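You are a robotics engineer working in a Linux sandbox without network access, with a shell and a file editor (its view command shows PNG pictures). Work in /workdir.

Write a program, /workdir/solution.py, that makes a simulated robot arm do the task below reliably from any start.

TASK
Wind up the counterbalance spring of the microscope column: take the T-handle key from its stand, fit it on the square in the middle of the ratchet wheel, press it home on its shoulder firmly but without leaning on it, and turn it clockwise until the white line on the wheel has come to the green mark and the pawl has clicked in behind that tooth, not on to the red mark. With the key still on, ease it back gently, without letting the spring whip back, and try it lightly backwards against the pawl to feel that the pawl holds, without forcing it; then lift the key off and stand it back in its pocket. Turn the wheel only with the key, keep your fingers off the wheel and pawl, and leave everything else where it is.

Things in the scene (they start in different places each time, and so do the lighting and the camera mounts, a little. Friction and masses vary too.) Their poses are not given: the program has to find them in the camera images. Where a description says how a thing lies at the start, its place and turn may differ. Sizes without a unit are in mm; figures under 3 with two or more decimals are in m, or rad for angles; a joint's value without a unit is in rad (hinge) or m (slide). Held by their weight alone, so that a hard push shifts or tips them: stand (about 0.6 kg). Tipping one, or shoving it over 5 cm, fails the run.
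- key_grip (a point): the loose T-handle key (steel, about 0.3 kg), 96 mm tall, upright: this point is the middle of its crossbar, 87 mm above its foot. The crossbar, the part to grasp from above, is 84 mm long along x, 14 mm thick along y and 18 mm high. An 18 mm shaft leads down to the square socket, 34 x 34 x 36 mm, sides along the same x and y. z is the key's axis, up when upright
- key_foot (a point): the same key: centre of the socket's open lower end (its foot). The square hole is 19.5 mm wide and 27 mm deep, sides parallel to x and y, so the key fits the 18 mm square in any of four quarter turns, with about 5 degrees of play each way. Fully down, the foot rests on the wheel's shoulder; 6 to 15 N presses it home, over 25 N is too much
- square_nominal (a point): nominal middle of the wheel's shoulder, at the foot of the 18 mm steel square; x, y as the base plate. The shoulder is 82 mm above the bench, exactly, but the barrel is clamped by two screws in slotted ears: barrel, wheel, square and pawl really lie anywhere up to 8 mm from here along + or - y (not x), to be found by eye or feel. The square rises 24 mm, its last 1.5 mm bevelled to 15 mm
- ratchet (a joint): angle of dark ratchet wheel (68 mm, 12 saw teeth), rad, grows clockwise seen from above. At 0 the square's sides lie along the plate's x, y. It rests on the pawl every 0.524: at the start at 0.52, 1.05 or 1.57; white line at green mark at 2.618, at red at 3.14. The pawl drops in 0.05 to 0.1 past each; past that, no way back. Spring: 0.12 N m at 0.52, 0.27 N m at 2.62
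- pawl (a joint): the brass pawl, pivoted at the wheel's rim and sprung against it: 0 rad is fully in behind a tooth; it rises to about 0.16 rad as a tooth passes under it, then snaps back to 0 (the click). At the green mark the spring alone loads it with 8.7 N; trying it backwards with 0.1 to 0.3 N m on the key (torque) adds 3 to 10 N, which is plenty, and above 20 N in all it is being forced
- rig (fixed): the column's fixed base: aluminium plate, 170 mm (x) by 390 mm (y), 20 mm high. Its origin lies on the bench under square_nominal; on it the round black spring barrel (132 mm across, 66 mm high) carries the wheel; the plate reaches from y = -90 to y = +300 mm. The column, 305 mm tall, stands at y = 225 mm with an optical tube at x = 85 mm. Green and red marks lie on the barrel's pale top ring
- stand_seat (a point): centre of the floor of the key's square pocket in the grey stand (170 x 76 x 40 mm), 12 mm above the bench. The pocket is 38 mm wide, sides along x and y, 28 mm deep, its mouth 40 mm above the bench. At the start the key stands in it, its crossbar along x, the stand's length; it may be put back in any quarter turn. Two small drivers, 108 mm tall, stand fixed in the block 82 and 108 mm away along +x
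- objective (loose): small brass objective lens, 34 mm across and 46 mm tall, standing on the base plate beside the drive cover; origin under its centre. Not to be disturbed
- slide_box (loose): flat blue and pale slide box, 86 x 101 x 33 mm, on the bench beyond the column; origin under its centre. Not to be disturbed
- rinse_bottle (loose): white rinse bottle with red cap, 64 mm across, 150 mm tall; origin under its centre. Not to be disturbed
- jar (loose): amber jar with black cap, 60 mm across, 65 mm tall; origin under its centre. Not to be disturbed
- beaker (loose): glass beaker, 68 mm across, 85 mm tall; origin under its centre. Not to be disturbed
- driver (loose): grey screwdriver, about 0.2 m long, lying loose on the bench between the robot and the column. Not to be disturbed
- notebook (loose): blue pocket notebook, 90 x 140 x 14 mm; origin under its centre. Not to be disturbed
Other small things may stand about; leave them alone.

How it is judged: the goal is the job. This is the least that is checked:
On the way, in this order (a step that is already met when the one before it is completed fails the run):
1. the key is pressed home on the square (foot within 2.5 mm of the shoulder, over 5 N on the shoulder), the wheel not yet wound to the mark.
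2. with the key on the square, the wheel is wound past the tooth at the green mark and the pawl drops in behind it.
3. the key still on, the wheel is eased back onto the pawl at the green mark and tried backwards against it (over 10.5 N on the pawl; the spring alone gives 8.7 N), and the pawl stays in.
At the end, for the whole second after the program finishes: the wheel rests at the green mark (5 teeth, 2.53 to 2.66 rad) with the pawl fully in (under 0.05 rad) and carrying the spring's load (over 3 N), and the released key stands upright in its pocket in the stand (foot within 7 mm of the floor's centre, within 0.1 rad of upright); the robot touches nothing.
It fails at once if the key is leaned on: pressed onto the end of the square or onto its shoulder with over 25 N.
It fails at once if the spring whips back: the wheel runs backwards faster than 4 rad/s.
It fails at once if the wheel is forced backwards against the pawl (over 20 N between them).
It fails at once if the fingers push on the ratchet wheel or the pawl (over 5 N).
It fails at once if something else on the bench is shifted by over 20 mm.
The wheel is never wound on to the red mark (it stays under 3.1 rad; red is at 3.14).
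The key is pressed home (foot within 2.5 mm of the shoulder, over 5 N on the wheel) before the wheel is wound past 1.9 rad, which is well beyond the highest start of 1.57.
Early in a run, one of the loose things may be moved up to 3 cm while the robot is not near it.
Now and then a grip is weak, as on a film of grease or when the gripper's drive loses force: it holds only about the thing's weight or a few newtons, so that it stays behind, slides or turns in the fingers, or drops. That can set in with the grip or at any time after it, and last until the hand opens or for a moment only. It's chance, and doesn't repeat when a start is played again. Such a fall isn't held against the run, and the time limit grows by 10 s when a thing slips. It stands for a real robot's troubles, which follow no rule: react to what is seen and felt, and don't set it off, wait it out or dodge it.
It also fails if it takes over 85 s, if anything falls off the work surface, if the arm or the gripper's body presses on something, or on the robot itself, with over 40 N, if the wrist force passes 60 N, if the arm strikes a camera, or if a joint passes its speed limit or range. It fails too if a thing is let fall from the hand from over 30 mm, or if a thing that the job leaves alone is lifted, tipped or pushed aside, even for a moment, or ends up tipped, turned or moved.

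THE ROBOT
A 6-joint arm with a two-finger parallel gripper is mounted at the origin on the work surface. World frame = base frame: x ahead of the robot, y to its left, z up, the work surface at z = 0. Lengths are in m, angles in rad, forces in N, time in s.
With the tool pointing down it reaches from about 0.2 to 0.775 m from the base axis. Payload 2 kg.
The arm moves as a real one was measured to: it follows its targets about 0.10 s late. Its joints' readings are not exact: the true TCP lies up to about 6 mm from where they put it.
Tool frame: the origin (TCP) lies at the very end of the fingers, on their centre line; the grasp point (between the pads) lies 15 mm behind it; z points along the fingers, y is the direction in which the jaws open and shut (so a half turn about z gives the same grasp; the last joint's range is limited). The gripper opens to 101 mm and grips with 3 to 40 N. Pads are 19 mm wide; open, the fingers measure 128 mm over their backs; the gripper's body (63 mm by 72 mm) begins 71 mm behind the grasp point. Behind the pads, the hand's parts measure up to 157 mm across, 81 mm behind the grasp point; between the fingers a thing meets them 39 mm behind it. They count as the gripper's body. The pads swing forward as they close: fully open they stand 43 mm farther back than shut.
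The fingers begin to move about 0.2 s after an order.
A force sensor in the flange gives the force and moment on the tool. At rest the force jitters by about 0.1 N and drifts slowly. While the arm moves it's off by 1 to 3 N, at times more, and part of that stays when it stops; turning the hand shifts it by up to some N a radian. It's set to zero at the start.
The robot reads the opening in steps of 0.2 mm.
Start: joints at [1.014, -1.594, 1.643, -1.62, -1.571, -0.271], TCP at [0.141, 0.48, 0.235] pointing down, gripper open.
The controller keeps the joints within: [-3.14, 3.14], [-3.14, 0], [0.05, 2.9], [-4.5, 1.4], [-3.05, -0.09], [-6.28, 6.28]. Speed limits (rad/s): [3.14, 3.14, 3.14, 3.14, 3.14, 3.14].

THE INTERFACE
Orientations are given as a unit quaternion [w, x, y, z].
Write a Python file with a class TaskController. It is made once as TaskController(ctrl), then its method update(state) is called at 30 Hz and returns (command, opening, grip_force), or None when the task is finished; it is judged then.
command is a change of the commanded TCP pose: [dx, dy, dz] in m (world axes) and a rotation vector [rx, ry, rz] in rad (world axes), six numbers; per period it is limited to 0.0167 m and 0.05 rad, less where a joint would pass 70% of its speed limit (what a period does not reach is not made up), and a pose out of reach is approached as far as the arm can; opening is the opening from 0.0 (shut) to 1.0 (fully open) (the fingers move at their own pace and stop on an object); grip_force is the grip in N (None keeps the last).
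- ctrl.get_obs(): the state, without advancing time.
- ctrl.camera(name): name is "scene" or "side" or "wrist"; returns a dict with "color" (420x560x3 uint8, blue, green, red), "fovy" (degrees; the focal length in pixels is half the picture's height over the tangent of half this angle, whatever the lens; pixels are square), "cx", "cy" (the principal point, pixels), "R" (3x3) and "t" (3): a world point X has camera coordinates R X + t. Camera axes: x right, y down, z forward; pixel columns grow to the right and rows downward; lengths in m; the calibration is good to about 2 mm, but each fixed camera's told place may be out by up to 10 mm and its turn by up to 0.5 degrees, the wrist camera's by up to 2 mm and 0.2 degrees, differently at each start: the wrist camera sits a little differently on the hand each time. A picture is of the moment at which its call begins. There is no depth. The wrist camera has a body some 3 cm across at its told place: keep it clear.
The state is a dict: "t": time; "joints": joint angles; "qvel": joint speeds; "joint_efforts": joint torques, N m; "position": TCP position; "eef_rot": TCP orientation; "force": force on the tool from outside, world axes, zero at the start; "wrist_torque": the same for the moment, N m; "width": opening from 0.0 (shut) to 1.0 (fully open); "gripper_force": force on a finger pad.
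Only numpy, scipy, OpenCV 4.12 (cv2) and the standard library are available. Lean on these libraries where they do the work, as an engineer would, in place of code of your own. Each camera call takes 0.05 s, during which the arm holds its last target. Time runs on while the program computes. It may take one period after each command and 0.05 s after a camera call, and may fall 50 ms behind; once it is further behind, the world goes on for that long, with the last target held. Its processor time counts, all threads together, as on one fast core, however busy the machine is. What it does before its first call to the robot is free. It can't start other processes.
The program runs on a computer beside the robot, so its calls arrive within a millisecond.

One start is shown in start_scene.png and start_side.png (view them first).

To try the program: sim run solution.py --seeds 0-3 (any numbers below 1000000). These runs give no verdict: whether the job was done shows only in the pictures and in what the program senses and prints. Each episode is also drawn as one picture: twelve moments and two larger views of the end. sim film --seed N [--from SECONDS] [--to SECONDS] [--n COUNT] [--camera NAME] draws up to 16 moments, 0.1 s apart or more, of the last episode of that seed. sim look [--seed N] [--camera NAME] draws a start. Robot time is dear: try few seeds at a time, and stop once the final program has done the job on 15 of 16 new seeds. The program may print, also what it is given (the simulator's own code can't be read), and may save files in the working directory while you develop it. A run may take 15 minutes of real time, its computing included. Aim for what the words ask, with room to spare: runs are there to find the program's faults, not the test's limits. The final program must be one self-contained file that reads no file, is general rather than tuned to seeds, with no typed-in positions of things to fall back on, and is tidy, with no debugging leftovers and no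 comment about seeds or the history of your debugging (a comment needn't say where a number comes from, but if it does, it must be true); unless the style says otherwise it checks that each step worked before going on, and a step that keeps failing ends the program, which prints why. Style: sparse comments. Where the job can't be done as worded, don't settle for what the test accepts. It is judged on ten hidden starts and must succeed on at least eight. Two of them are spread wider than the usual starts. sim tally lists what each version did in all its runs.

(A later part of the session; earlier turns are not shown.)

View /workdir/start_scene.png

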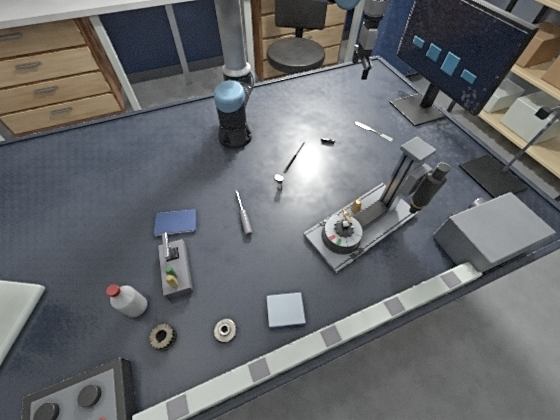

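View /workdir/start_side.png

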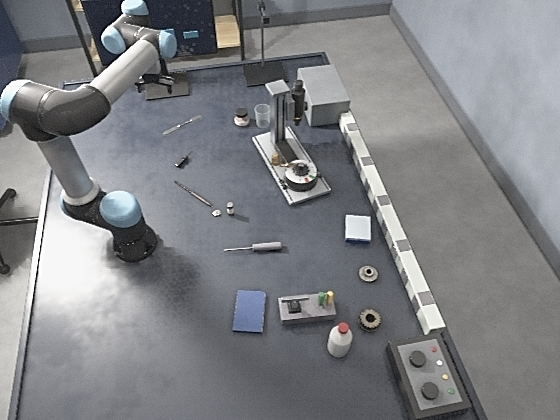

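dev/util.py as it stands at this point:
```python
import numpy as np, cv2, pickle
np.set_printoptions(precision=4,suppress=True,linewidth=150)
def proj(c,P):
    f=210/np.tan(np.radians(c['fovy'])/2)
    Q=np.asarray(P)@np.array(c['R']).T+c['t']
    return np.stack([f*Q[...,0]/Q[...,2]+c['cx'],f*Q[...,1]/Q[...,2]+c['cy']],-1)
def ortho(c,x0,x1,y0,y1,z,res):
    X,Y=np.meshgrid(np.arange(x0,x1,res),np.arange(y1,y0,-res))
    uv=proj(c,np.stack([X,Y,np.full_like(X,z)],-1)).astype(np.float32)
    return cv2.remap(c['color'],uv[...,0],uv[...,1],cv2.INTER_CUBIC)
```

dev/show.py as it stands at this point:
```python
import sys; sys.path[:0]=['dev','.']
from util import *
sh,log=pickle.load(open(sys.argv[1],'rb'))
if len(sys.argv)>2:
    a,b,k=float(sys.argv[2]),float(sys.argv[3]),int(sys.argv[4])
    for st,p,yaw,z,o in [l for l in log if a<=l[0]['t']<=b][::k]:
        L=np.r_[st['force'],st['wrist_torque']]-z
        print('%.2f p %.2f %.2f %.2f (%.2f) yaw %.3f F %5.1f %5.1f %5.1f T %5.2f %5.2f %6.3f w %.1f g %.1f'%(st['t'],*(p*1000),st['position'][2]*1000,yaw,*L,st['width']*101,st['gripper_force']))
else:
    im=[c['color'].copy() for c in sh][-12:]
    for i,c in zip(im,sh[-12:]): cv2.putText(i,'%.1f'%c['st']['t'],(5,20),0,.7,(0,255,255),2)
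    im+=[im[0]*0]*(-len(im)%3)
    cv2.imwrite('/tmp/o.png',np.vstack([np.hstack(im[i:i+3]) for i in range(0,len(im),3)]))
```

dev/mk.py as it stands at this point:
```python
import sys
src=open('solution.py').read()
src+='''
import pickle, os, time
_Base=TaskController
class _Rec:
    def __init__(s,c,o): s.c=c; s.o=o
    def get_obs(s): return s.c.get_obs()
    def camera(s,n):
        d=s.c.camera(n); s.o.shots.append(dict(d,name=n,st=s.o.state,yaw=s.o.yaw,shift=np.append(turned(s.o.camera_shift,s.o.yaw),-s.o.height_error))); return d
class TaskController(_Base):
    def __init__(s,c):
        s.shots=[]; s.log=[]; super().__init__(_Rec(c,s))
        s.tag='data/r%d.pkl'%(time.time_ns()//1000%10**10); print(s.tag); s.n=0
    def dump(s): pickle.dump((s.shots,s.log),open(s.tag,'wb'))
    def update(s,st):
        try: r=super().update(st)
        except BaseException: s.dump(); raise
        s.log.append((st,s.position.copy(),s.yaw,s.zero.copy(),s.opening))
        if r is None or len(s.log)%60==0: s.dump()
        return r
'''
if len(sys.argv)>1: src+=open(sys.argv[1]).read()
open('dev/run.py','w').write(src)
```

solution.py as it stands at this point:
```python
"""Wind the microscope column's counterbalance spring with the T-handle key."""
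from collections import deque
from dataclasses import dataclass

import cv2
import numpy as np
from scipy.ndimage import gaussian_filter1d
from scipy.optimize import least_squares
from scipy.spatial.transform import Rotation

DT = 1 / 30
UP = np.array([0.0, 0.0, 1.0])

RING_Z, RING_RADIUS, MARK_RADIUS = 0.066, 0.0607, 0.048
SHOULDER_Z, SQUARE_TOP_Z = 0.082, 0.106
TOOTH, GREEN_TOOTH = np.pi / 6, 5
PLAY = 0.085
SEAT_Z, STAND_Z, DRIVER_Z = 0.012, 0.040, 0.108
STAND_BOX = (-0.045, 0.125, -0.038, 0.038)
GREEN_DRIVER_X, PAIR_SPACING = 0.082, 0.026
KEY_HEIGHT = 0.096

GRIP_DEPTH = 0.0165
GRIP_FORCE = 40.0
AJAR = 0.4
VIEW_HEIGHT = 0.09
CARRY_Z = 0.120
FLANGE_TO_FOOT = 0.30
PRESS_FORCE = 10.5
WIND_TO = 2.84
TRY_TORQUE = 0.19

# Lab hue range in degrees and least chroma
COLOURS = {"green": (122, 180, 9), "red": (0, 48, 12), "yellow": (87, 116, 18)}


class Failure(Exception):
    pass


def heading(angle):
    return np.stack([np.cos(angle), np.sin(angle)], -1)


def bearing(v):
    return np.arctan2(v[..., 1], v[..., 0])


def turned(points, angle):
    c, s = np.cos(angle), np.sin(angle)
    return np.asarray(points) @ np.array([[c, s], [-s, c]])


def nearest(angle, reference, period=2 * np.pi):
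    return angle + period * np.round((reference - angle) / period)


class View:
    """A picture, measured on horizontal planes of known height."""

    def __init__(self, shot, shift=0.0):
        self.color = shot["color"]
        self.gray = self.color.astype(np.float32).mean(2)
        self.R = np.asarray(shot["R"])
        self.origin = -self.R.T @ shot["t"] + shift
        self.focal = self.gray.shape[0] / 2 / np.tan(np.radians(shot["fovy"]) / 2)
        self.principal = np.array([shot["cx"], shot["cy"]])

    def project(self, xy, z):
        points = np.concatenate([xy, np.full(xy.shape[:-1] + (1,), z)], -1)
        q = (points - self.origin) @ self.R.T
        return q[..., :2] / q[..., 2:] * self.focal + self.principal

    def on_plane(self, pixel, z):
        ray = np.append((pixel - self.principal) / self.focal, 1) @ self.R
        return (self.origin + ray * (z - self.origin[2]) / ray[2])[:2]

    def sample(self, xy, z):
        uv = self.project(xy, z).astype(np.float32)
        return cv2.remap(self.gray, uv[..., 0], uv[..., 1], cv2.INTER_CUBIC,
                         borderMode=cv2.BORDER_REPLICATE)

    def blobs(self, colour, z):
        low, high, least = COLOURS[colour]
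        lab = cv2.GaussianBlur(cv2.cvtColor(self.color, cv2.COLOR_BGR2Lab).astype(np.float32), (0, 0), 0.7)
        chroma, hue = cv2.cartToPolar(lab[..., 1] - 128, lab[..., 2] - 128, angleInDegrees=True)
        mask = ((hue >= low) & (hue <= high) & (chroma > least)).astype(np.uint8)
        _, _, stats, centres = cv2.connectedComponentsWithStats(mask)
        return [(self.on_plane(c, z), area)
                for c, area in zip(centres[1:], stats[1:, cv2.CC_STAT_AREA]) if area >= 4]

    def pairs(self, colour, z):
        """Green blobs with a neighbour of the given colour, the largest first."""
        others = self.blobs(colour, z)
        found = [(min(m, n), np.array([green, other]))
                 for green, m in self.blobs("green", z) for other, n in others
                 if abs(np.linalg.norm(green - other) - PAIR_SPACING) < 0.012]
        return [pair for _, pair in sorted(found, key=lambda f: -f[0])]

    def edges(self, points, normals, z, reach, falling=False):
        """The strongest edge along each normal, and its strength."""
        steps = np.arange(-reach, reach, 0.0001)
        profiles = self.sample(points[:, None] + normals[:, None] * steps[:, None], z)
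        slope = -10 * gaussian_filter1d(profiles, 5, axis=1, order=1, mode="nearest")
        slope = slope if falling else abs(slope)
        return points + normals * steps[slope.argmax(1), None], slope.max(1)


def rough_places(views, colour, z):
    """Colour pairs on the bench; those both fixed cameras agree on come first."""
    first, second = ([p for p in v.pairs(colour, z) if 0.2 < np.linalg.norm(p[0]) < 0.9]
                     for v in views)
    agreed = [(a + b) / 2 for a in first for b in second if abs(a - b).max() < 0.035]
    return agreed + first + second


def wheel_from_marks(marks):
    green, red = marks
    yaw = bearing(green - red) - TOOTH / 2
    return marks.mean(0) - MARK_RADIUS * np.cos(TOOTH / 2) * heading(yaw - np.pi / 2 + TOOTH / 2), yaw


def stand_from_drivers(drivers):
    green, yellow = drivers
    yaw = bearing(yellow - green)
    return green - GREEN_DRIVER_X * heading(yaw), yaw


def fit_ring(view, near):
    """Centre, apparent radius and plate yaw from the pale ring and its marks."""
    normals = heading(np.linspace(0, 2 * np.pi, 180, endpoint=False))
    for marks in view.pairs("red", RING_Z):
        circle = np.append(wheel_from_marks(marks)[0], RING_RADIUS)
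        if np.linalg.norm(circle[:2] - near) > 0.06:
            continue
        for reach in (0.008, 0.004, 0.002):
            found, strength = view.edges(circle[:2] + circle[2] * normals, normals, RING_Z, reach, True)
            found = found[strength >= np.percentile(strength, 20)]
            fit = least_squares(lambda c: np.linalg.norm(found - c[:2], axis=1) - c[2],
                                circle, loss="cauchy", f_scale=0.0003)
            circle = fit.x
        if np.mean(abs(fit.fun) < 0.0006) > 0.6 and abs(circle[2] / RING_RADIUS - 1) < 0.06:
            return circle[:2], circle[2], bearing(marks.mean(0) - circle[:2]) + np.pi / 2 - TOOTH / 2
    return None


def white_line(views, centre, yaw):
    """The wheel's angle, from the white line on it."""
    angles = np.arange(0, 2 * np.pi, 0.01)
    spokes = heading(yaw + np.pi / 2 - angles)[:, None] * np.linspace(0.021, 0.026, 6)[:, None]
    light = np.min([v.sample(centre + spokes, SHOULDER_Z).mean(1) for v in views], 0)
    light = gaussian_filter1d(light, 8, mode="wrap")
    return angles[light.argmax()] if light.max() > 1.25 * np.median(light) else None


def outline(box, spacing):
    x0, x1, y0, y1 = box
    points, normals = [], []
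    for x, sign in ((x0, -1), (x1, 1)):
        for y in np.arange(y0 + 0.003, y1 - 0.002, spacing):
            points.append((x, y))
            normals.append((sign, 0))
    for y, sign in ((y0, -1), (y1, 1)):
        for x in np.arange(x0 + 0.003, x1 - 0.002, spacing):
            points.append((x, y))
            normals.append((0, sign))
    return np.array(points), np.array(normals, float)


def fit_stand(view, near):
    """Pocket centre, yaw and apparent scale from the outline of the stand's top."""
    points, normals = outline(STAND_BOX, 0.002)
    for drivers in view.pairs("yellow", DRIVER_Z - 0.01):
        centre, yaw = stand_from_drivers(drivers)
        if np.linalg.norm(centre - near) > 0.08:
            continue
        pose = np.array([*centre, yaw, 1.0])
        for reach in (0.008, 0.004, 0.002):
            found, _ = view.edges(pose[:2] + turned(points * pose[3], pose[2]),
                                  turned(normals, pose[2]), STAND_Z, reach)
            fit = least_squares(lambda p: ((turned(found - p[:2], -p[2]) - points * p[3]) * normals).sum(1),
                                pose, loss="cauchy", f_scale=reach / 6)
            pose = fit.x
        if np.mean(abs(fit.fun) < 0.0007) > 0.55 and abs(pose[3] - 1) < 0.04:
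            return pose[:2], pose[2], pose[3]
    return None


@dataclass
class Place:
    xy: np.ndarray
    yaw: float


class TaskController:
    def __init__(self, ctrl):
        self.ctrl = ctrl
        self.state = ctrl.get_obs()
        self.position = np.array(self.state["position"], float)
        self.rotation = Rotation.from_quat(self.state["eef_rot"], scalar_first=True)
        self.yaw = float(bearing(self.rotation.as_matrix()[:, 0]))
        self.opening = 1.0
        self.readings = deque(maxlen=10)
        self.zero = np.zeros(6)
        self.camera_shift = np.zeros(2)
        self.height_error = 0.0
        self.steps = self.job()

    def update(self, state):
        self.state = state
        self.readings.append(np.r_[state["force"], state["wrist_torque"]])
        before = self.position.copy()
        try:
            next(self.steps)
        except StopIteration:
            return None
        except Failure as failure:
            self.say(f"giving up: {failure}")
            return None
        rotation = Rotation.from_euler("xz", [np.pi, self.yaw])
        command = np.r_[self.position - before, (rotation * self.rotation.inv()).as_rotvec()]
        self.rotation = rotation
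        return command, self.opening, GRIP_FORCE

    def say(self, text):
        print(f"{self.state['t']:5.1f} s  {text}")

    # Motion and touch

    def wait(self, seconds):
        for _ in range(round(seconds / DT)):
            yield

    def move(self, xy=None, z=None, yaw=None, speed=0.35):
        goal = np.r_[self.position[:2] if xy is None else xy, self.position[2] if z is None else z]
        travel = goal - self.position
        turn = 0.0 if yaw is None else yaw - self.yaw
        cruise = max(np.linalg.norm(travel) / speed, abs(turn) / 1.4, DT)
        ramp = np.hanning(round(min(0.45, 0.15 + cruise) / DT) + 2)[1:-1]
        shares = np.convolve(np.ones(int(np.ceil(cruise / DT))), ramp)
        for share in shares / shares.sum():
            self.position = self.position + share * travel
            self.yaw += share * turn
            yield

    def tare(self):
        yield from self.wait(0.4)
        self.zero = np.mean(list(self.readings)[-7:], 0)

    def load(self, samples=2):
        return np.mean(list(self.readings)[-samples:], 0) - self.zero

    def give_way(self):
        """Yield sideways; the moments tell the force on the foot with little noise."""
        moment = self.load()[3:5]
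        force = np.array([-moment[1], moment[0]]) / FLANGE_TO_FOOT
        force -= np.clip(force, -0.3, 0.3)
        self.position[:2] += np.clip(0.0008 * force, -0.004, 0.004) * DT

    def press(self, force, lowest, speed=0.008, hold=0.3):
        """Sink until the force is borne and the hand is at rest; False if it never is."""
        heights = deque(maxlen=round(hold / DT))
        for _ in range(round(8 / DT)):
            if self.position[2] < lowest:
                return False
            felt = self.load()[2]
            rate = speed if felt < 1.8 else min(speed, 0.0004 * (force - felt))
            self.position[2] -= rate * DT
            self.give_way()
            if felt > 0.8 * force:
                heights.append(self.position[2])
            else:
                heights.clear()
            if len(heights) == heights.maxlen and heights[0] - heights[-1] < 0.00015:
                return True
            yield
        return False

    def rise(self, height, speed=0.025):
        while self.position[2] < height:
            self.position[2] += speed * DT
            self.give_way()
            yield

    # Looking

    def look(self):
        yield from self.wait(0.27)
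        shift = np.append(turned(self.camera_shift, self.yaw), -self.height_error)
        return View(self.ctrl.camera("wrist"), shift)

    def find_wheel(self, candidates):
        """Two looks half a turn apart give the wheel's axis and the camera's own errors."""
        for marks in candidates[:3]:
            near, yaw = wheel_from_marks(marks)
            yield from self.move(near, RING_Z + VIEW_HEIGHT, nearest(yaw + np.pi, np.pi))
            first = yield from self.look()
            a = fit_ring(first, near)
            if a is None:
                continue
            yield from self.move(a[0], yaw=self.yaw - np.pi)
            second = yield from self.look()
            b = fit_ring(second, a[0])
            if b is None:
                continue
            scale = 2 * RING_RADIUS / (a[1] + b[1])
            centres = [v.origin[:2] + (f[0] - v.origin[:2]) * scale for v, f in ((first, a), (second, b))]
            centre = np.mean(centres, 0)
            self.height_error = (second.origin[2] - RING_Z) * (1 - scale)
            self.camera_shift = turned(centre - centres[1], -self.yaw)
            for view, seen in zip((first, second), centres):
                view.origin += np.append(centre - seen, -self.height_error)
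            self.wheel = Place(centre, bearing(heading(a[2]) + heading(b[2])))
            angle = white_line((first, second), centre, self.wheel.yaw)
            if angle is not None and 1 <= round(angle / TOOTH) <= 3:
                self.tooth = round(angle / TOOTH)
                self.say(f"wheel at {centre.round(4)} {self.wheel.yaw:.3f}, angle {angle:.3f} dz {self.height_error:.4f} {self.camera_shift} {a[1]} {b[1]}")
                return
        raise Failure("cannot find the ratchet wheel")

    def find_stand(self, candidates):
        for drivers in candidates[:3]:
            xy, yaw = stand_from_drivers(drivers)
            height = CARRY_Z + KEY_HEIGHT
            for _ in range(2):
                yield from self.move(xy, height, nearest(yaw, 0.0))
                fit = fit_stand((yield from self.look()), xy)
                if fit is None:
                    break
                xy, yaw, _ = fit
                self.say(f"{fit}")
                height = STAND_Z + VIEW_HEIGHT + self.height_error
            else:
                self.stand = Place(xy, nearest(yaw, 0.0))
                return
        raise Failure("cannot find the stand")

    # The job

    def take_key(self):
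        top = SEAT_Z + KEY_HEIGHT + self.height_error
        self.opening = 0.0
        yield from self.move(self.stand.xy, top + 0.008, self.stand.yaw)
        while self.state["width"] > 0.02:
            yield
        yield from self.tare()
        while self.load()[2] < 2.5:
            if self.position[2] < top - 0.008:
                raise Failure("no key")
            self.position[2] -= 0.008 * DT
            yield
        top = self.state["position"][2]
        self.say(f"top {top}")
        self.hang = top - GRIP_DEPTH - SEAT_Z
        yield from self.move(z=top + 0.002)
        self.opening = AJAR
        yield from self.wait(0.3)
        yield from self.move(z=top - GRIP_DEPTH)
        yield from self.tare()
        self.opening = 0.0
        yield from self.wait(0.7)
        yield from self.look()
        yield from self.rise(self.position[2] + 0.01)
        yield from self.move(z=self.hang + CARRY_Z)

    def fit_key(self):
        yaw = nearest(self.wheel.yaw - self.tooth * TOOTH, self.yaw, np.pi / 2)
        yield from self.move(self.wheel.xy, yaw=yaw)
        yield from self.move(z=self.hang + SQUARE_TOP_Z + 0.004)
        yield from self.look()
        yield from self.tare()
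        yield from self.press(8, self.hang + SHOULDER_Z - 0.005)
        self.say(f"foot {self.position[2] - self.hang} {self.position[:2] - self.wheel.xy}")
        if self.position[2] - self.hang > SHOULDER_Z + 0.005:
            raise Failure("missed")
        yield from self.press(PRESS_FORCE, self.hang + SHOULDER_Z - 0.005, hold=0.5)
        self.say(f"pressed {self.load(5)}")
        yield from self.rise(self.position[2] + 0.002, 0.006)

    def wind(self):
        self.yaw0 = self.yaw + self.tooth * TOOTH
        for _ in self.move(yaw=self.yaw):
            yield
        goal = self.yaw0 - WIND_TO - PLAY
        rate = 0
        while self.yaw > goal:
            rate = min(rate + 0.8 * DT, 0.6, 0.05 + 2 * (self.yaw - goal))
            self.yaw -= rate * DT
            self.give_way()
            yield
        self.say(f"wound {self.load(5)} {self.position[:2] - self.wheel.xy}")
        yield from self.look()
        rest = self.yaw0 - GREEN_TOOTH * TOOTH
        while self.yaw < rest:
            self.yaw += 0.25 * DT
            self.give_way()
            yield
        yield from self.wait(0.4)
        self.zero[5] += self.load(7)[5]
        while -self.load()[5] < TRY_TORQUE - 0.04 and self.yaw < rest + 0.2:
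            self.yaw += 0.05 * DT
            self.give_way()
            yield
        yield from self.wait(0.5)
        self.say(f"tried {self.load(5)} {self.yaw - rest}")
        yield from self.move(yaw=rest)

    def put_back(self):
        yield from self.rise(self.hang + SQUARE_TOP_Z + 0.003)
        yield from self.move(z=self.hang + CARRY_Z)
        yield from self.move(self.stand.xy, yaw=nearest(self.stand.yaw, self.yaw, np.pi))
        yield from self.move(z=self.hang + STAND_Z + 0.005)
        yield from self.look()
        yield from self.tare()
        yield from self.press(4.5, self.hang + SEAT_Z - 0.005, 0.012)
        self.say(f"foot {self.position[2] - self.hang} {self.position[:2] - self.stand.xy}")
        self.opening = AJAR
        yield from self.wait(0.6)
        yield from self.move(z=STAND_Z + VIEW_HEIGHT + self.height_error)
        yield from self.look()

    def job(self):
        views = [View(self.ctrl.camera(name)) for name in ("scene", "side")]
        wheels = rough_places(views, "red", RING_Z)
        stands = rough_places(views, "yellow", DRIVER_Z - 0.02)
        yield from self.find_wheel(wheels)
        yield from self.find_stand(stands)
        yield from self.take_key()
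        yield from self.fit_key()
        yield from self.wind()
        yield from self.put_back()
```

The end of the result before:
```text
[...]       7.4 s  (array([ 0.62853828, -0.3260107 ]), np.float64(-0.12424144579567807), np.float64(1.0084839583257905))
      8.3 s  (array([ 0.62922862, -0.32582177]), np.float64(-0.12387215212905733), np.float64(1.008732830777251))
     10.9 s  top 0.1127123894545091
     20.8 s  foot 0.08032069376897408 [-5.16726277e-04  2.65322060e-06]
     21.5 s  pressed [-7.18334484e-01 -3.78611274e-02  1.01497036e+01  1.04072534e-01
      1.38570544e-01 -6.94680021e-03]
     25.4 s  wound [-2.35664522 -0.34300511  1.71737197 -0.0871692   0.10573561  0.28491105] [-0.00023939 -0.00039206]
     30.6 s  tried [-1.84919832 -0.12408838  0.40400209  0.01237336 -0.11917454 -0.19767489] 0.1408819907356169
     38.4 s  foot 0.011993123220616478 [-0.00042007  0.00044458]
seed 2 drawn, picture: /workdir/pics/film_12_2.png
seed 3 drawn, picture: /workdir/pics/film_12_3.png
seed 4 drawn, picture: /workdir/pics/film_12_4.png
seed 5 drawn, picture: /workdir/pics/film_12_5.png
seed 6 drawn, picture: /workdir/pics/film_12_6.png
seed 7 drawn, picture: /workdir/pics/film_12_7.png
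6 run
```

```bash
cd /workdir; cat > dev/grip.py <<'E'
import sys; sys.path[:0]=['dev','.']
from util import *
for f in sys.argv[1:]:
    sh,log=pickle.load(open(f,'rb'))
    a=np.array([(l[0]['t'],l[0]['width']*101,l[0]['gripper_force'],l[4]) for l in log])
    k=np.where(a[:,2]>30)[0]; b=a[k[0]+4:k[-1]-1]
    print(f,b[0,0].round(1),b[-1,0].round(1),'w',b[:,1].min().round(1),b[:,1].max().round(1),'g',b[:,2].min().round(1),b[:,2].max().round(1), [round(t,1) for t in b[b[:,2]<30,0][[0,-1]]] if (b[:,2]<30).any() else '')
E
python3 dev/grip.py data/r*.pkl; python3 dev/show.py data/r7956495956.pkl 22 34 5; sim tally
```

```text
data/r7847347749.pkl 12.6 38.0 w 12.3 12.3 g 34.8 36.7 
data/r7847350760.pkl 13.1 39.4 w 12.3 12.3 g 34.9 36.6 
data/r7910180942.pkl 12.8 38.7 w 12.3 12.3 g 34.9 37.0 
data/r7910420640.pkl 12.4 37.8 w 12.3 12.3 g 34.7 37.2 
data/r7910423365.pkl 13.2 39.9 w 12.3 12.3 g 34.8 36.6 
data/r7910561605.pkl 12.7 38.4 w 12.3 12.3 g 34.8 36.9 
data/r7956495956.pkl 13.2 41.2 w 12.3 12.3 g 34.9 36.9 
data/r7957099102.pkl 12.6 38.5 w 12.3 12.3 g 35.1 36.8 
22.01 p 514.76 117.44 164.54 (165.03) yaw 0.950 F  -0.7  -0.3   9.3 T  0.02  0.33  0.004 w 12.3 g 36.2
22.18 p 514.65 117.44 164.48 (165.01) yaw 0.950 F  -1.1   0.1   9.9 T  0.04  0.32 -0.005 w 12.3 g 36.3
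22.34 p 514.56 117.44 164.45 (165.00) yaw 0.950 F  -0.5   0.4  10.2 T  0.03  0.26 -0.011 w 12.3 g 36.3
22.51 p 514.51 117.44 165.24 (165.05) yaw 0.950 F  -0.1  -0.2   6.7 T  0.02 -0.08 -0.018 w 12.3 g 35.8
22.68 p 514.63 117.44 166.24 (165.31) yaw 0.950 F   1.7   0.2  -1.6 T -0.05 -0.56  0.015 w 12.3 g 35.0
22.84 p 514.67 117.44 166.44 (166.06) yaw 0.950 F   1.2   0.4  -0.7 T -0.02 -0.40  0.004 w 12.3 g 35.0
23.01 p 514.78 117.44 166.44 (166.15) yaw 0.944 F   1.1   0.1  -1.4 T -0.05 -0.48  0.011 w 12.3 g 35.0
23.18 p 514.93 117.44 166.44 (166.16) yaw 0.918 F   1.3  -0.7  -0.9 T -0.04 -0.42  0.015 w 12.3 g 35.0
23.34 p 515.12 117.44 166.44 (166.19) yaw 0.869 F   1.7  -0.4  -0.9 T -0.01 -0.60  0.011 w 12.3 g 35.0
23.51 p 515.40 117.44 166.44 (166.23) yaw 0.798 F   1.6  -0.7  -0.6 T  0.10 -0.67  0.081 w 12.3 g 35.1
23.68 p 515.57 117.44 166.44 (166.23) yaw 0.705 F   0.5  -1.2   0.7 T  0.02 -0.33  0.151 w 12.3 g 35.2
23.84 p 515.65 117.44 166.44 (166.23) yaw 0.605 F   1.1   0.2   0.1 T  0.02 -0.24  0.215 w 12.3 g 35.2
24.01 p 515.69 117.44 166.44 (166.22) yaw 0.505 F   2.0  -0.4   0.6 T -0.04 -0.16  0.226 w 12.3 g 35.3
24.18 p 515.72 117.44 166.44 (166.22) yaw 0.405 F   0.9  -1.5   0.8 T -0.09 -0.12  0.226 w 12.3 g 35.3
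24.34 p 515.73 117.43 166.44 (166.22) yaw 0.305 F   1.4  -2.0   1.3 T -0.16 -0.11  0.262 w 12.3 g 35.3
24.51 p 515.75 117.38 166.44 (166.22) yaw 0.205 F   1.5  -1.9  -0.2 T -0.18 -0.19  0.265 w 12.3 g 35.2
24.68 p 515.77 117.33 166.44 (166.22) yaw 0.105 F   1.2  -2.6   0.5 T -0.24 -0.12  0.271 w 12.3 g 35.3
24.84 p 515.78 117.26 166.44 (166.21) yaw 0.005 F   1.3  -2.5   0.5 T -0.25 -0.09  0.304 w 12.3 g 35.3
25.01 p 515.78 117.19 166.44 (166.22) yaw -0.095 F   0.1  -3.1   0.5 T -0.24 -0.05  0.304 w 12.3 g 35.3
25.18 p 515.78 117.13 166.44 (166.21) yaw -0.195 F   1.2  -2.3   1.1 T -0.22 -0.02  0.330 w 12.3 g 35.4
25.34 p 515.78 117.07 166.44 (166.21) yaw -0.295 F   1.3  -4.0   0.7 T -0.22 -0.05  0.327 w 12.3 g 35.4
25.51 p 515.78 117.02 166.44 (166.21) yaw -0.395 F   0.9  -3.8   0.2 T -0.17 -0.03  0.349 w 12.3 g 35.4
25.68 p 515.78 116.98 166.44 (166.21) yaw -0.495 F   0.4  -4.1   0.9 T -0.21  0.04  0.366 w 12.3 g 35.4
25.84 p 515.78 116.92 166.44 (166.21) yaw -0.595 F   0.7  -4.1   1.1 T -0.21  0.09  0.398 w 12.3 g 35.4
26.01 p 515.76 116.87 166.44 (166.21) yaw -0.695 F  -0.4  -4.5   0.5 T -0.20  0.11  0.425 w 12.3 g 35.4
26.18 p 515.74 116.82 166.44 (166.20) yaw -0.795 F  -0.3  -4.8   0.5 T -0.20  0.14  0.410 w 12.3 g 35.5
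26.34 p 515.71 116.77 166.44 (166.21) yaw -0.895 F  -0.4  -4.5   0.7 T -0.19  0.18  0.431 w 12.3 g 35.4
26.51 p 515.67 116.72 166.44 (166.21) yaw -0.995 F  -1.2  -4.8   0.9 T -0.19  0.19  0.446 w 12.3 g 35.5
26.68 p 515.62 116.68 166.44 (166.21) yaw -1.095 F  -1.5  -4.6   1.1 T -0.18  0.22  0.454 w 12.3 g 35.5
26.84 p 515.56 116.65 166.44 (166.21) yaw -1.195 F  -2.7  -4.8   1.8 T -0.15  0.26  0.461 w 12.3 g 35.5
27.01 p 515.49 116.61 166.44 (166.21) yaw -1.277 F  -1.5  -4.9   0.8 T -0.15  0.22  0.483 w 12.3 g 35.5
27.18 p 515.44 116.59 166.44 (166.21) yaw -1.336 F  -1.1  -5.1   1.1 T -0.11  0.20  0.465 w 12.3 g 35.5
27.34 p 515.40 116.59 166.44 (166.21) yaw -1.377 F  -1.6  -5.5   1.7 T -0.09  0.17  0.486 w 12.3 g 35.5
27.51 p 515.37 116.58 166.44 (166.20) yaw -1.406 F  -1.9  -4.7   0.0 T -0.10  0.11  0.466 w 12.3 g 35.5
27.68 p 515.35 116.58 166.44 (166.21) yaw -1.427 F  -1.6  -5.2   0.4 T -0.11  0.14  0.486 w 12.3 g 35.5
27.84 p 515.33 116.58 166.44 (166.22) yaw -1.441 F  -3.0  -4.8   0.6 T -0.10  0.14  0.492 w 12.3 g 35.5
28.01 p 515.31 116.58 166.44 (166.21) yaw -1.452 F  -1.9  -4.6   0.5 T -0.10  0.11  0.484 w 12.3 g 35.5
28.18 p 515.31 116.58 166.44 (166.21) yaw -1.453 F  -2.2  -5.4   1.2 T -0.09  0.11  0.495 w 12.3 g 35.5
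28.34 p 515.31 116.58 166.44 (166.21) yaw -1.445 F  -1.8  -4.9   0.6 T -0.08  0.12  0.488 w 12.3 g 35.5
28.56 p 515.31 116.57 166.44 (166.21) yaw -1.403 F  -2.0  -5.0   1.3 T -0.09  0.08  0.442 w 12.3 g 35.4
28.73 p 515.31 116.57 166.44 (166.21) yaw -1.362 F  -1.9  -5.2  -0.2 T -0.10  0.01  0.464 w 12.3 g 35.4
28.89 p 515.31 116.57 166.44 (166.21) yaw -1.320 F  -1.8  -5.2   0.4 T -0.09 -0.01  0.455 w 12.3 g 35.4
29.06 p 515.31 116.57 166.44 (166.21) yaw -1.278 F  -0.8  -4.6  -0.1 T -0.07 -0.07  0.435 w 12.3 g 35.4
29.23 p 515.31 116.57 166.44 (166.21) yaw -1.237 F  -0.4  -5.3   0.5 T -0.05 -0.12  0.441 w 12.3 g 35.4
29.39 p 515.36 116.57 166.44 (166.23) yaw -1.195 F  -0.0  -4.4  -0.2 T -0.08 -0.33  0.178 w 12.3 g 35.2
29.56 p 515.41 116.55 166.44 (166.17) yaw -1.153 F  -0.1  -4.6  -0.3 T -0.14 -0.09  0.167 w 12.3 g 35.1
29.73 p 515.41 116.54 166.44 (166.13) yaw -1.137 F  -0.7  -5.4  -0.1 T -0.15  0.04  0.180 w 12.3 g 35.1
29.89 p 515.41 116.54 166.44 (166.13) yaw -1.137 F  -0.9  -5.1   0.4 T -0.14  0.06  0.173 w 12.3 g 35.1
30.06 p 515.41 116.54 166.44 (166.13) yaw -1.135 F  -0.9  -5.0   0.5 T -0.13  0.07 -0.002 w 12.3 g 35.1
30.23 p 515.41 116.52 166.44 (166.13) yaw -1.127 F  -1.2  -5.3   0.1 T -0.14  0.05  0.003 w 12.3 g 35.1
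30.39 p 515.41 116.49 166.44 (166.13) yaw -1.118 F  -1.1  -5.6   0.1 T -0.15  0.04  0.020 w 12.3 g 35.1
30.56 p 515.41 116.47 166.44 (166.13) yaw -1.110 F  -1.0  -5.4   0.3 T -0.14  0.06  0.000 w 12.3 g 35.1
30.73 p 515.41 116.45 166.44 (166.13) yaw -1.102 F  -0.7  -4.4  -0.5 T -0.14  0.03 -0.013 w 12.3 g 35.1
30.89 p 515.41 116.43 166.44 (166.14) yaw -1.093 F  -0.5  -4.9   0.4 T -0.13 -0.01 -0.007 w 12.3 g 35.1
31.06 p 515.41 116.42 166.44 (166.15) yaw -1.085 F  -0.7  -4.7   0.3 T -0.11 -0.07 -0.020 w 12.3 g 35.1
31.23 p 515.42 116.41 166.44 (166.16) yaw -1.077 F  -1.0  -5.0  -0.2 T -0.12 -0.13 -0.007 w 12.3 g 35.1
31.39 p 515.46 116.40 166.44 (166.17) yaw -1.068 F  -0.4  -4.8  -0.4 T -0.12 -0.20 -0.016 w 12.3 g 35.1
31.56 p 515.51 116.39 166.44 (166.18) yaw -1.060 F  -0.8  -4.7  -0.7 T -0.11 -0.24 -0.012 w 12.3 g 35.1
31.73 p 515.58 116.39 166.44 (166.19) yaw -1.052 F  -0.6  -4.6  -0.5 T -0.08 -0.24 -0.012 w 12.3 g 35.1
31.89 p 515.65 116.39 166.44 (166.17) yaw -1.043 F  -0.7  -4.6  -0.6 T -0.00 -0.20 -0.032 w 12.3 g 35.1
32.06 p 515.69 116.39 166.44 (166.18) yaw -1.035 F  -0.2  -3.9  -0.5 T  0.06 -0.19 -0.029 w 12.3 g 35.1
32.23 p 515.73 116.39 166.44 (166.17) yaw -1.027 F  -0.4  -4.4   0.3 T  0.09 -0.15 -0.061 w 12.3 g 35.1
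32.39 p 515.76 116.39 166.44 (166.16) yaw -1.018 F  -0.5  -4.2   0.0 T  0.10 -0.16 -0.096 w 12.3 g 35.1
32.56 p 515.77 116.39 166.44 (166.16) yaw -1.013 F  -0.1  -3.7   0.1 T  0.11 -0.14 -0.175 w 12.3 g 35.1
32.73 p 515.77 116.39 166.44 (166.17) yaw -1.013 F  -0.2  -4.0   0.0 T  0.11 -0.14 -0.194 w 12.3 g 35.1
32.89 p 515.77 116.39 166.44 (166.16) yaw -1.013 F  -0.4  -3.8  -0.2 T  0.11 -0.14 -0.195 w 12.3 g 35.1
33.06 p 515.77 116.39 166.44 (166.16) yaw -1.022 F  -0.5  -4.0  -0.3 T  0.12 -0.14 -0.196 w 12.3 g 35.1
33.23 p 515.77 116.39 166.44 (166.15) yaw -1.136 F  -0.9  -4.9   0.1 T -0.09  0.01  0.000 w 12.3 g 35.1
33.39 p 515.77 116.38 168.94 (166.27) yaw -1.145 F  -0.7  -4.9  -0.8 T -0.13  0.07 -0.008 w 12.3 g 35.1
33.56 p 515.77 116.36 173.11 (169.68) yaw -1.145 F  -1.0  -5.3  -0.2 T -0.14  0.06  0.013 w 12.3 g 35.1
33.73 p 515.77 116.34 177.28 (173.84) yaw -1.145 F  -1.4  -4.6   0.2 T -0.13  0.07 -0.016 w 12.3 g 35.1
33.89 p 515.77 116.31 181.44 (178.01) yaw -1.145 F  -0.1  -5.2  -0.3 T -0.15  0.03  0.005 w 12.3 g 35.1
version 1, dev/probe0.py: 2 runs, on seeds 0-1; peak wrist force 0 N, highest fall 0 mm, largest shift of a thing to be left alone 0 mm
version 2, dev/probe1.py: 1 runs, on seeds 0; peak wrist force 1 N, highest fall 0 mm, largest shift of a thing to be left alone 0 mm
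version 3, dev/probe2.py: 1 runs, on seeds 0; peak wrist force 7 N, highest fall 0 mm, largest shift of a thing to be left alone 0 mm
version 4, dev/run.py: 2 runs, on seeds 0-1; peak wrist force 10 N, highest fall 0 mm, largest shift of a thing to be left alone 0 mm
version 5, dev/run.py: 6 runs, on seeds 2-7; peak wrist force 12 N, highest fall 0 mm, largest shift of a thing to be left alone 0 mm
The program as it stands hasn't run.
```

```bash
cd /workdir; python3 - <<'E'
s=open('solution.py').read()
s=s[:s.index('@dataclass')]
s=s.replace('UP = np.array([0.0, 0.0, 1.0])\n','')
a=s.index('GRIP_DEPTH =');b=s.index('# Lab hue')
s=s[:a]+'''GRIP_DEPTH = 0.0165  # the fingertips stop short of the shaft, which is thicker than the crossbar
GRIP_FORCE = 40.0
AJAR = 0.4
ON_BAR = (0.08, 0.145)
VIEW_HEIGHT = 0.09
CARRY_Z = 0.125
FLANGE_TO_FOOT = 0.30
PRESS_FORCE = 10.5
WIND_TO = 2.84
TRY_TORQUE = 0.15
# Offsets along and across the crossbar; a key can only slip along it
SEARCH = 0.001 * np.array([(0, 0), (3, 0), (-3, 0), (0, 2.5), (0, -2.5), (6, 0), (-6, 0),
                           (9, 0), (-9, 0), (12, 0), (-12, 0)])

'''+s[b:]
s=s.replace('''class Failure(Exception):
    pass
''','''class Failure(Exception):
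    """The job cannot go on."""


class Slip(Exception):
    """The key has to be let go and taken afresh."""
''')
s=s.replace('''    return marks.mean(0) - MARK_RADIUS * np.cos(TOOTH / 2) * heading(yaw - np.pi / 2 + TOOTH / 2), yaw''','''    outwards = heading(yaw - np.pi / 2 + TOOTH / 2)
    return marks.mean(0) - MARK_RADIUS * np.cos(TOOTH / 2) * outwards, yaw''')
s=s.replace('''    """Pocket centre, yaw and apparent scale from the outline of the stand's top."""
    points, normals = outline(STAND_BOX, 0.002)
''','''    """Pocket centre and yaw from the outline of the stand's top."""
    points, normals = outline(STAND_BOX, 0.002)

    def misfit(pose, found):
        gaps = ((turned(found - pose[:2], -pose[2]) - points * pose[3]) * normals).sum(1)
        return np.append(gaps, np.full(10, 0.04 * (pose[3] - 1)))

''')
s=s.replace('''            fit = least_squares(lambda p: ((turned(found - p[:2], -p[2]) - points * p[3]) * normals).sum(1),
                                pose, loss="cauchy", f_scale=reach / 6)''','''            fit = least_squares(misfit, pose, loss="cauchy", f_scale=reach / 6, args=(found,))''')
s=s.replace('return pose[:2], pose[2], pose[3]','return pose[:2], nearest(pose[2], 0.0)')
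s+='''@dataclass
class Place:
    """Somewhere the key can stand: its axis, its turn, and the heights of its floor and mouth."""
    name: str
    xy: np.ndarray
    yaw: float
    floor: float
    mouth: float


class TaskController:
    def __init__(self, ctrl):
        self.ctrl = ctrl
        self.state = ctrl.get_obs()
        self.position, rotation = self.sent = self.measured_pose()
        self.yaw = float(bearing(rotation.as_matrix()[:, 0]))
        self.opening = 1.0
        self.holding = False
        self.readings = deque(maxlen=10)
        self.zero = np.zeros(6)
        self.camera_shift = np.zeros(2)
        self.height_error = 0.0
        self.hang = None
        self.wheel = self.stand = None
        self.tooth = None
        self.wound = False
        self.steps = self.job()

    def update(self, state):
        self.state = state
        self.readings.append(np.r_[state["force"], state["wrist_torque"]])
        try:
            if np.linalg.norm(state["force"]) > 40:
                raise Failure("the hand has run into something")
            if self.holding and state["width"] < ON_BAR[0]:
                self.holding = False
                self.steps.throw(Slip("the key has left the fingers"))
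            else:
                next(self.steps)
        except StopIteration:
            return None
        except Failure as failure:
            self.say(f"giving up: {failure}")
            return None
        rotation = self.rotation()
        command = np.r_[self.position - self.sent[0], (rotation * self.sent[1].inv()).as_rotvec()]
        self.sent = self.position.copy(), rotation
        return command, self.opening, GRIP_FORCE

    def say(self, text):
        print(f"{self.state['t']:5.1f} s  {text}")

    # Moving and feeling

    def rotation(self):
        return Rotation.from_euler("xz", [np.pi, self.yaw])

    def measured_pose(self):
        return (np.array(self.state["position"], float),
                Rotation.from_quat(self.state["eef_rot"], scalar_first=True))

    def wait(self, seconds):
        for _ in range(round(seconds / DT)):
            yield

    def move(self, xy=None, z=None, yaw=None, speed=0.35):
        goal = np.r_[self.position[:2] if xy is None else xy, self.position[2] if z is None else z]
        travel = goal - self.position
        turn = 0.0 if yaw is None else yaw - self.yaw
        cruise = max(np.linalg.norm(travel) / speed, abs(turn) / 1.4, DT)
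        ramp = np.hanning(round(min(0.5, 0.15 + 2 * cruise) / DT) + 2)[1:-1]
        shares = np.convolve(np.ones(int(np.ceil(cruise / DT))), ramp)
        for share in shares / shares.sum():
            self.position = self.position + share * travel
            self.yaw += share * turn
            yield

    def settle(self):
        """Come to rest in free air, make up any motion the arm dropped, and zero the forces."""
        for _ in range(6):
            yield from self.wait(0.37)
            position, rotation = self.measured_pose()
            if (np.linalg.norm(position - self.position) < 0.001
                    and (rotation * self.rotation().inv()).magnitude() < 0.005):
                self.zero = np.mean(list(self.readings)[-6:], 0)
                return
            self.sent = position, rotation
        raise Failure("the arm cannot reach its target")

    def load(self, samples=2):
        return np.mean(list(self.readings)[-samples:], 0) - self.zero

    def give_way(self):
        """Yield sideways; the moments tell the force on the foot with little noise."""
        moment = self.load()[3:5]
        force = np.array([-moment[1], moment[0]]) / FLANGE_TO_FOOT
        force -= np.clip(force, -0.3, 0.3)
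        self.position[:2] += np.clip(0.0008 * force, -0.004, 0.004) * DT

    def press(self, force, expected, overrun, hold=0.25):
        """Sink until the force is borne at rest; False if that takes the hand too far down."""
        heights = deque(maxlen=round(hold / DT))
        for _ in range(round(10 / DT)):
            if self.position[2] < expected - overrun:
                break
            felt = self.load()[2]
            if felt > 2.5:
                rate = 0.0004 * (force - felt)
            else:
                rate = 0.012 if self.position[2] > expected + 0.003 else 0.007
            self.position[2] -= rate * DT
            self.give_way()
            if felt > 0.8 * force:
                heights.append(self.position[2])
            else:
                heights.clear()
            if len(heights) == heights.maxlen and heights[0] - heights[-1] < 0.00015:
                return True
            yield
        return False

    def rise(self, height, speed=0.03):
        while self.position[2] < height:
            self.position[2] = min(height, self.position[2] + speed * DT)
            self.give_way()
            yield

    def twist(self, goal, speed, until=lambda: False):
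        """Turn the key on the square, yielding sideways."""
        rate = 0.0
        while abs(goal - self.yaw) > 1e-6 and not until():
            left = goal - self.yaw
            rate = min(rate + DT, speed, 0.05 + 3 * abs(left))
            self.yaw += np.clip(left, -rate * DT, rate * DT)
            self.give_way()
            yield

    def grip_weak(self):
        return self.state["gripper_force"] < GRIP_FORCE / 2

    def bar_askew(self):
        return self.state["width"] > ON_BAR[1]

    # Looking

    def look(self):
        yield from self.settle()
        shift = np.append(turned(self.camera_shift, self.yaw), -self.height_error)
        return View(self.ctrl.camera("wrist"), shift)

    def find_wheel(self, candidates):
        """Two looks half a turn apart give the wheel's axis and the camera's own errors."""
        for marks in candidates[:3]:
            near, yaw = wheel_from_marks(marks)
            yaw = nearest(yaw, 0.0)
            clear_of_column = near - 0.2 * heading(yaw)
            yield from self.move(clear_of_column, 0.22, (self.yaw + yaw + np.pi) / 2)
            yield from self.move(near, RING_Z + VIEW_HEIGHT, yaw + np.pi)
            first = yield from self.look()
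            a = fit_ring(first, near)
            if a is None:
                continue
            yield from self.move(a[0], yaw=yaw)
            second = yield from self.look()
            b = fit_ring(second, a[0])
            if b is None:
                continue
            scale = 2 * RING_RADIUS / (a[1] + b[1])
            drop = (second.origin[2] - RING_Z) * (1 - scale)
            seen = [v.origin[:2] + (f[0] - v.origin[:2]) * scale for v, f in ((first, a), (second, b))]
            centre, yaw = np.mean(seen, 0), bearing(heading(a[2]) + heading(b[2]))
            for view, xy in zip((first, second), seen):
                view.origin += np.append(centre - xy, -drop)
            tooth = tooth_at_line((first, second), centre, yaw)
            if tooth in (1, 2, 3):
                self.height_error = drop
                self.camera_shift = turned(centre - seen[1], -self.yaw)
                self.wheel = Place("square", centre, yaw, SHOULDER_Z, SQUARE_TOP_Z)
                self.tooth = tooth
                self.say(f"wheel at {centre.round(4)}, resting on tooth {tooth}")
                return
        raise Failure("cannot find the ratchet wheel")

    def sight_stand(self, xy, yaw, z):
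        yield from self.move(xy, z, yaw)
        return fit_stand((yield from self.look()), xy)

    def find_stand(self, guesses):
        for xy, yaw in guesses[:3]:
            rough = yield from self.sight_stand(xy, nearest(yaw, 0.0), CARRY_Z + KEY_HEIGHT)
            if rough is None:
                continue
            fine = yield from self.sight_stand(*rough, STAND_Z + VIEW_HEIGHT + self.height_error)
            self.stand = Place("pocket", *(fine or rough), SEAT_Z, STAND_Z)
            self.say(f"stand at {self.stand.xy.round(4)}")
            return
        raise Failure("cannot find the stand")

    def check_wheel(self):
        yaw = self.wheel.yaw
        yield from self.move(z=self.hang + CARRY_Z)
        yield from self.move(self.wheel.xy - 0.04 * heading(yaw), RING_Z + VIEW_HEIGHT, yaw)
        tooth = tooth_at_line([(yield from self.look())], self.wheel.xy, yaw)
        if tooth != GREEN_TOOTH:
            raise Failure(f"the white line is not seen at the green mark (tooth {tooth})")

    # Handling the key

    def take_key(self, place, clearance):
        """Feel for the top of the crossbar, grip it, and prove the grip."""
        error = self.height_error if self.hang is None else self.hang + GRIP_DEPTH - KEY_HEIGHT
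        top = place.floor + KEY_HEIGHT + error
        yield from self.move(place.xy, top + clearance)
        self.opening = 0.0
        yield from self.wait(0.2 + 0.8 * self.state["width"])
        yield from self.settle()
        if not (yield from self.press(5.0, top, 0.008, hold=0.15)):
            raise Failure(f"the key is not standing at the {place.name}")
        top = self.state["position"][2]
        if self.hang is None:
            self.hang = top - GRIP_DEPTH - place.floor
        self.opening = AJAR
        yield from self.move(place.xy, top + 0.002)
        yield from self.wait(0.25)
        yield from self.move(z=top - GRIP_DEPTH, speed=0.06)
        yield from self.settle()
        self.opening = 0.0
        yield from self.wait(0.6)
        if not ON_BAR[0] < self.state["width"] < ON_BAR[1]:
            raise Slip("the fingers did not close on the crossbar")
        self.holding = True
        # A key that stands on its own floor adds its weight to what the hand presses
        self.zero[2] -= KEY_WEIGHT
        yield from self.press_home(top - GRIP_DEPTH)

    def press_home(self, seated):
        """Press the standing key down; a weak grip shows by sliding."""
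        if not (yield from self.press(PRESS_FORCE, seated, 0.0018, hold=0.35)) or self.grip_weak():
            raise Slip("the grip is weak")

    def lift_key(self, place):
        yield from self.rise(self.position[2] + 0.008)
        yield from self.rise(self.hang + place.mouth, 0.06)
        yield from self.move(z=self.hang + CARRY_Z)

    def seat_key(self, place):
        """Lower the key by feel, searching if it lands on the rim; the height where it rests."""
        seated = self.hang + place.floor
        for offset in SEARCH:
            yield from self.move(place.xy + turned(offset, self.yaw))
            if not (yield from self.press(6.5, seated, 0.005)):
                raise Slip("the key slides up in the fingers")
            if self.position[2] < self.hang + place.mouth - 0.005:
                return self.state["position"][2]
            self.say(f"the key missed the {place.name}")
            yield from self.rise(self.position[2] + 0.004)
        raise Failure(f"the key will not go home at the {place.name}")

    def let_go(self):
        self.holding = False
        self.opening = AJAR
        yield from self.wait(0.55)
        yield from self.move(z=self.position[2] + 0.05)

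    # The job

    def fit_key(self):
        halfway = self.stand.yaw + (GREEN_TOOTH - self.tooth) * TOOTH / 2
        yaw = nearest(self.wheel.yaw - self.tooth * TOOTH, halfway, np.pi / 2)
        yield from self.move(self.wheel.xy, yaw=yaw)
        yield from self.settle()
        seated = yield from self.seat_key(self.wheel)
        if abs(seated - self.hang - SHOULDER_Z) > 0.0035:
            raise Slip("the key has shifted in the fingers")
        yield from self.press_home(seated)
        self.say(f"key pressed home with {self.load(6)[2]:.1f} N")

    def wind(self):
        """Wind past the green tooth, ease back, and try the pawl."""
        start = self.wheel.yaw - self.tooth * TOOTH
        unwound = nearest(start, self.yaw, np.pi / 2) + self.tooth * TOOTH
        rest = unwound - GREEN_TOOTH * TOOTH
        seated = self.state["position"][2]
        yield from self.rise(self.position[2] + 0.002, 0.008)
        for extra in (0.0, 0.06, 0.1):
            if self.tooth < GREEN_TOOTH:
                yield from self.turn_past(unwound, WIND_TO + extra)
                yield from self.twist(rest, 0.25)
            torque = yield from self.try_pawl(rest)
            if torque is not None:
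                self.tooth, self.wound = GREEN_TOOTH, True
                self.say(f"the pawl holds against {torque:.2f} N m")
                yield from self.press_home(seated)
                return
            self.tooth = min(self.tooth, GREEN_TOOTH - 1)
        raise Failure("the pawl does not hold at the green mark")

    def turn_past(self, unwound, angle):
        goal = unwound - angle - PLAY
        while self.yaw > goal + 1e-6:
            yield from self.twist(goal, 0.6, lambda: self.bar_askew() or self.load()[5] > 0.9)
            if self.load()[5] > 0.9:
                raise Failure("the wheel is jammed")
            if self.bar_askew():
                # The spring is prising the jaws open: follow the key back to the pawl
                yield from self.twist(unwound - self.tooth * TOOTH, 0.3, lambda: not self.bar_askew())
                if self.grip_weak():
                    self.tooth = round((unwound - self.yaw - PLAY) / TOOTH)
                    yield from self.twist(unwound - self.tooth * TOOTH, 0.25)
                    raise Slip("the key turns in the fingers")
        yield from self.wait(0.2)

    def try_pawl(self, rest):
        """From the slack of the socket, turn backwards; the torque borne, or None if it gives."""
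        yield from self.wait(0.35)
        self.zero[5] += self.load(6)[5]
        yield from self.twist(rest + PLAY / 2, 0.2, lambda: -self.load()[5] > TRY_TORQUE / 2)
        yield from self.twist(rest + PLAY + 0.12, 0.05,
                              lambda: -self.load()[5] > TRY_TORQUE or self.grip_weak())
        yield from self.wait(0.5)
        torque, weak = -self.load(8)[5], self.grip_weak()
        yield from self.twist(rest, 0.3)
        if weak:
            self.tooth = GREEN_TOOTH
            raise Slip("the grip is too weak to try the pawl")
        return torque if torque > 0.11 else None

    def put_back(self):
        seen = yield from self.sight_stand(self.stand.xy, self.stand.yaw, self.hang + CARRY_Z)
        if seen is not None and np.linalg.norm(seen[0] - self.stand.xy) > 0.003:
            self.stand.xy, self.stand.yaw = seen
        yield from self.move(self.stand.xy, self.hang + STAND_Z + GRIP_DEPTH, self.stand.yaw)
        seated = yield from self.seat_key(self.stand)
        if abs(seated - self.hang - SEAT_Z) > 0.0035:
            raise Slip("the key has shifted in the fingers")
        yield from self.let_go()

    def regain_key(self):
        """Let go, and return the place where the key should now be standing."""
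        yield from self.let_go()
        for place in (self.wheel, self.stand):
            if np.linalg.norm(place.xy - self.position[:2]) < 0.02:
                return place
        raise Failure("the key was dropped on the way")

    def job(self):
        views = [View(self.ctrl.camera(name)) for name in ("scene", "side")]
        yield from self.find_wheel(rough_places(views, "red", RING_Z))
        yield from self.find_stand([stand_from_drivers(pair)
                                    for pair in rough_places(views, "yellow", DRIVER_Z - 0.02)])
        place, clearance = self.stand, 0.008
        for _ in range(5):
            try:
                yield from self.take_key(place, clearance)
                if not self.wound:
                    if place is self.stand:
                        yield from self.lift_key(place)
                        yield from self.fit_key()
                    place = self.wheel
                    yield from self.wind()
                yield from self.lift_key(place)
                yield from self.put_back()
                break
            except Slip as slip:
                self.say(f"{slip}; taking it again")
                place, clearance = (yield from self.regain_key()), 0.032
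        else:
            raise Failure("the key keeps slipping")
        yield from self.check_wheel()
        self.say("done: the white line is at the green mark and the key is in its pocket")
'''
s=s.replace('KEY_HEIGHT = 0.096','KEY_HEIGHT, KEY_WEIGHT = 0.096, 3.0')
s=s.replace('def white_line(','def tooth_at_line(').replace('''"""The wheel's angle, from the white line on it."""''','''"""The tooth the wheel rests on, from the white line on it."""''')
s=s.replace("return angles[light.argmax()] if","return round(angles[light.argmax()] / TOOTH) if")
open('solution.py','w').write(s)
E
cat > dev/inject.py <<'E'

_B2=TaskController
class TaskController(_B2):
    """Fault injection: plan = (trigger, delay, duration, kind)"""
    def __init__(s,c):
        super().__init__(c); s.plan=[list(p) for p in PLAN]; s.t0={}
    def update(s,st):
        r=super().update(st)
        if r is None: return r
        names=[]; g=s.steps
        while g is not None: names.append(g.gi_code.co_name); g=g.gi_yieldfrom
        c,o,f=r
        if s.plan:
            trig,delay,dur,kind=s.plan[0]
            if trig in names and 't' not in s.t0: s.t0['t']=st['t']+delay; print('inject',s.plan[0],'at',s.t0['t'])
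            if 't' in s.t0 and st['t']>=s.t0['t']:
                if st['t']>s.t0['t']+dur or o>0.2: s.plan.pop(0); s.t0={}
                elif kind=='weak': f=3.0
                else: o=0.19
        return c,o,f
E
mkinj(){ (echo "PLAN=$1"; cat dev/inject.py) > /tmp/inj.py; python3 dev/mk.py /tmp/inj.py; }; declare -f mkinj > dev/fn.sh
mkinj "[('press_home',0,99,'weak'),('turn_past',1.5,99,'weak'),('lift_key',0.1,0.6,'open')]"; sim run dev/run.py --seeds 8
```

```text
seed 8: ran (76.21 s, 0.17 s of it while the program computed)
  peaks (forces smoothed over 0.04 s; joint_speed as a share of its limit): {'wrist_N': 10.81, 'joint_speed': 0.52}
  printed:
    data/r8214529066.pkl
      6.9 s  wheel at [0.604  0.0603], resting on tooth 2
     10.1 s  stand at [ 0.4597 -0.2859]
    inject ['press_home', 0, 99, 'weak'] at 15.375
     16.8 s  the grip is weak; taking it again
     32.8 s  key pressed home with 9.9 N
    inject ['turn_past', 1.5, 99, 'weak'] at 34.575
     35.9 s  the key turns in the fingers; taking it again
     53.2 s  the pawl holds against 0.21 N m
    inject ['lift_key', 0.1, 0.6, 'open'] at 53.975
     54.9 s  the key has left the fingers; taking it again
     74.9 s  done: the white line is at the green mark and the key is in its pocket
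seed 8 drawn, picture: /workdir/pics/film_13_8.png
1 run
```

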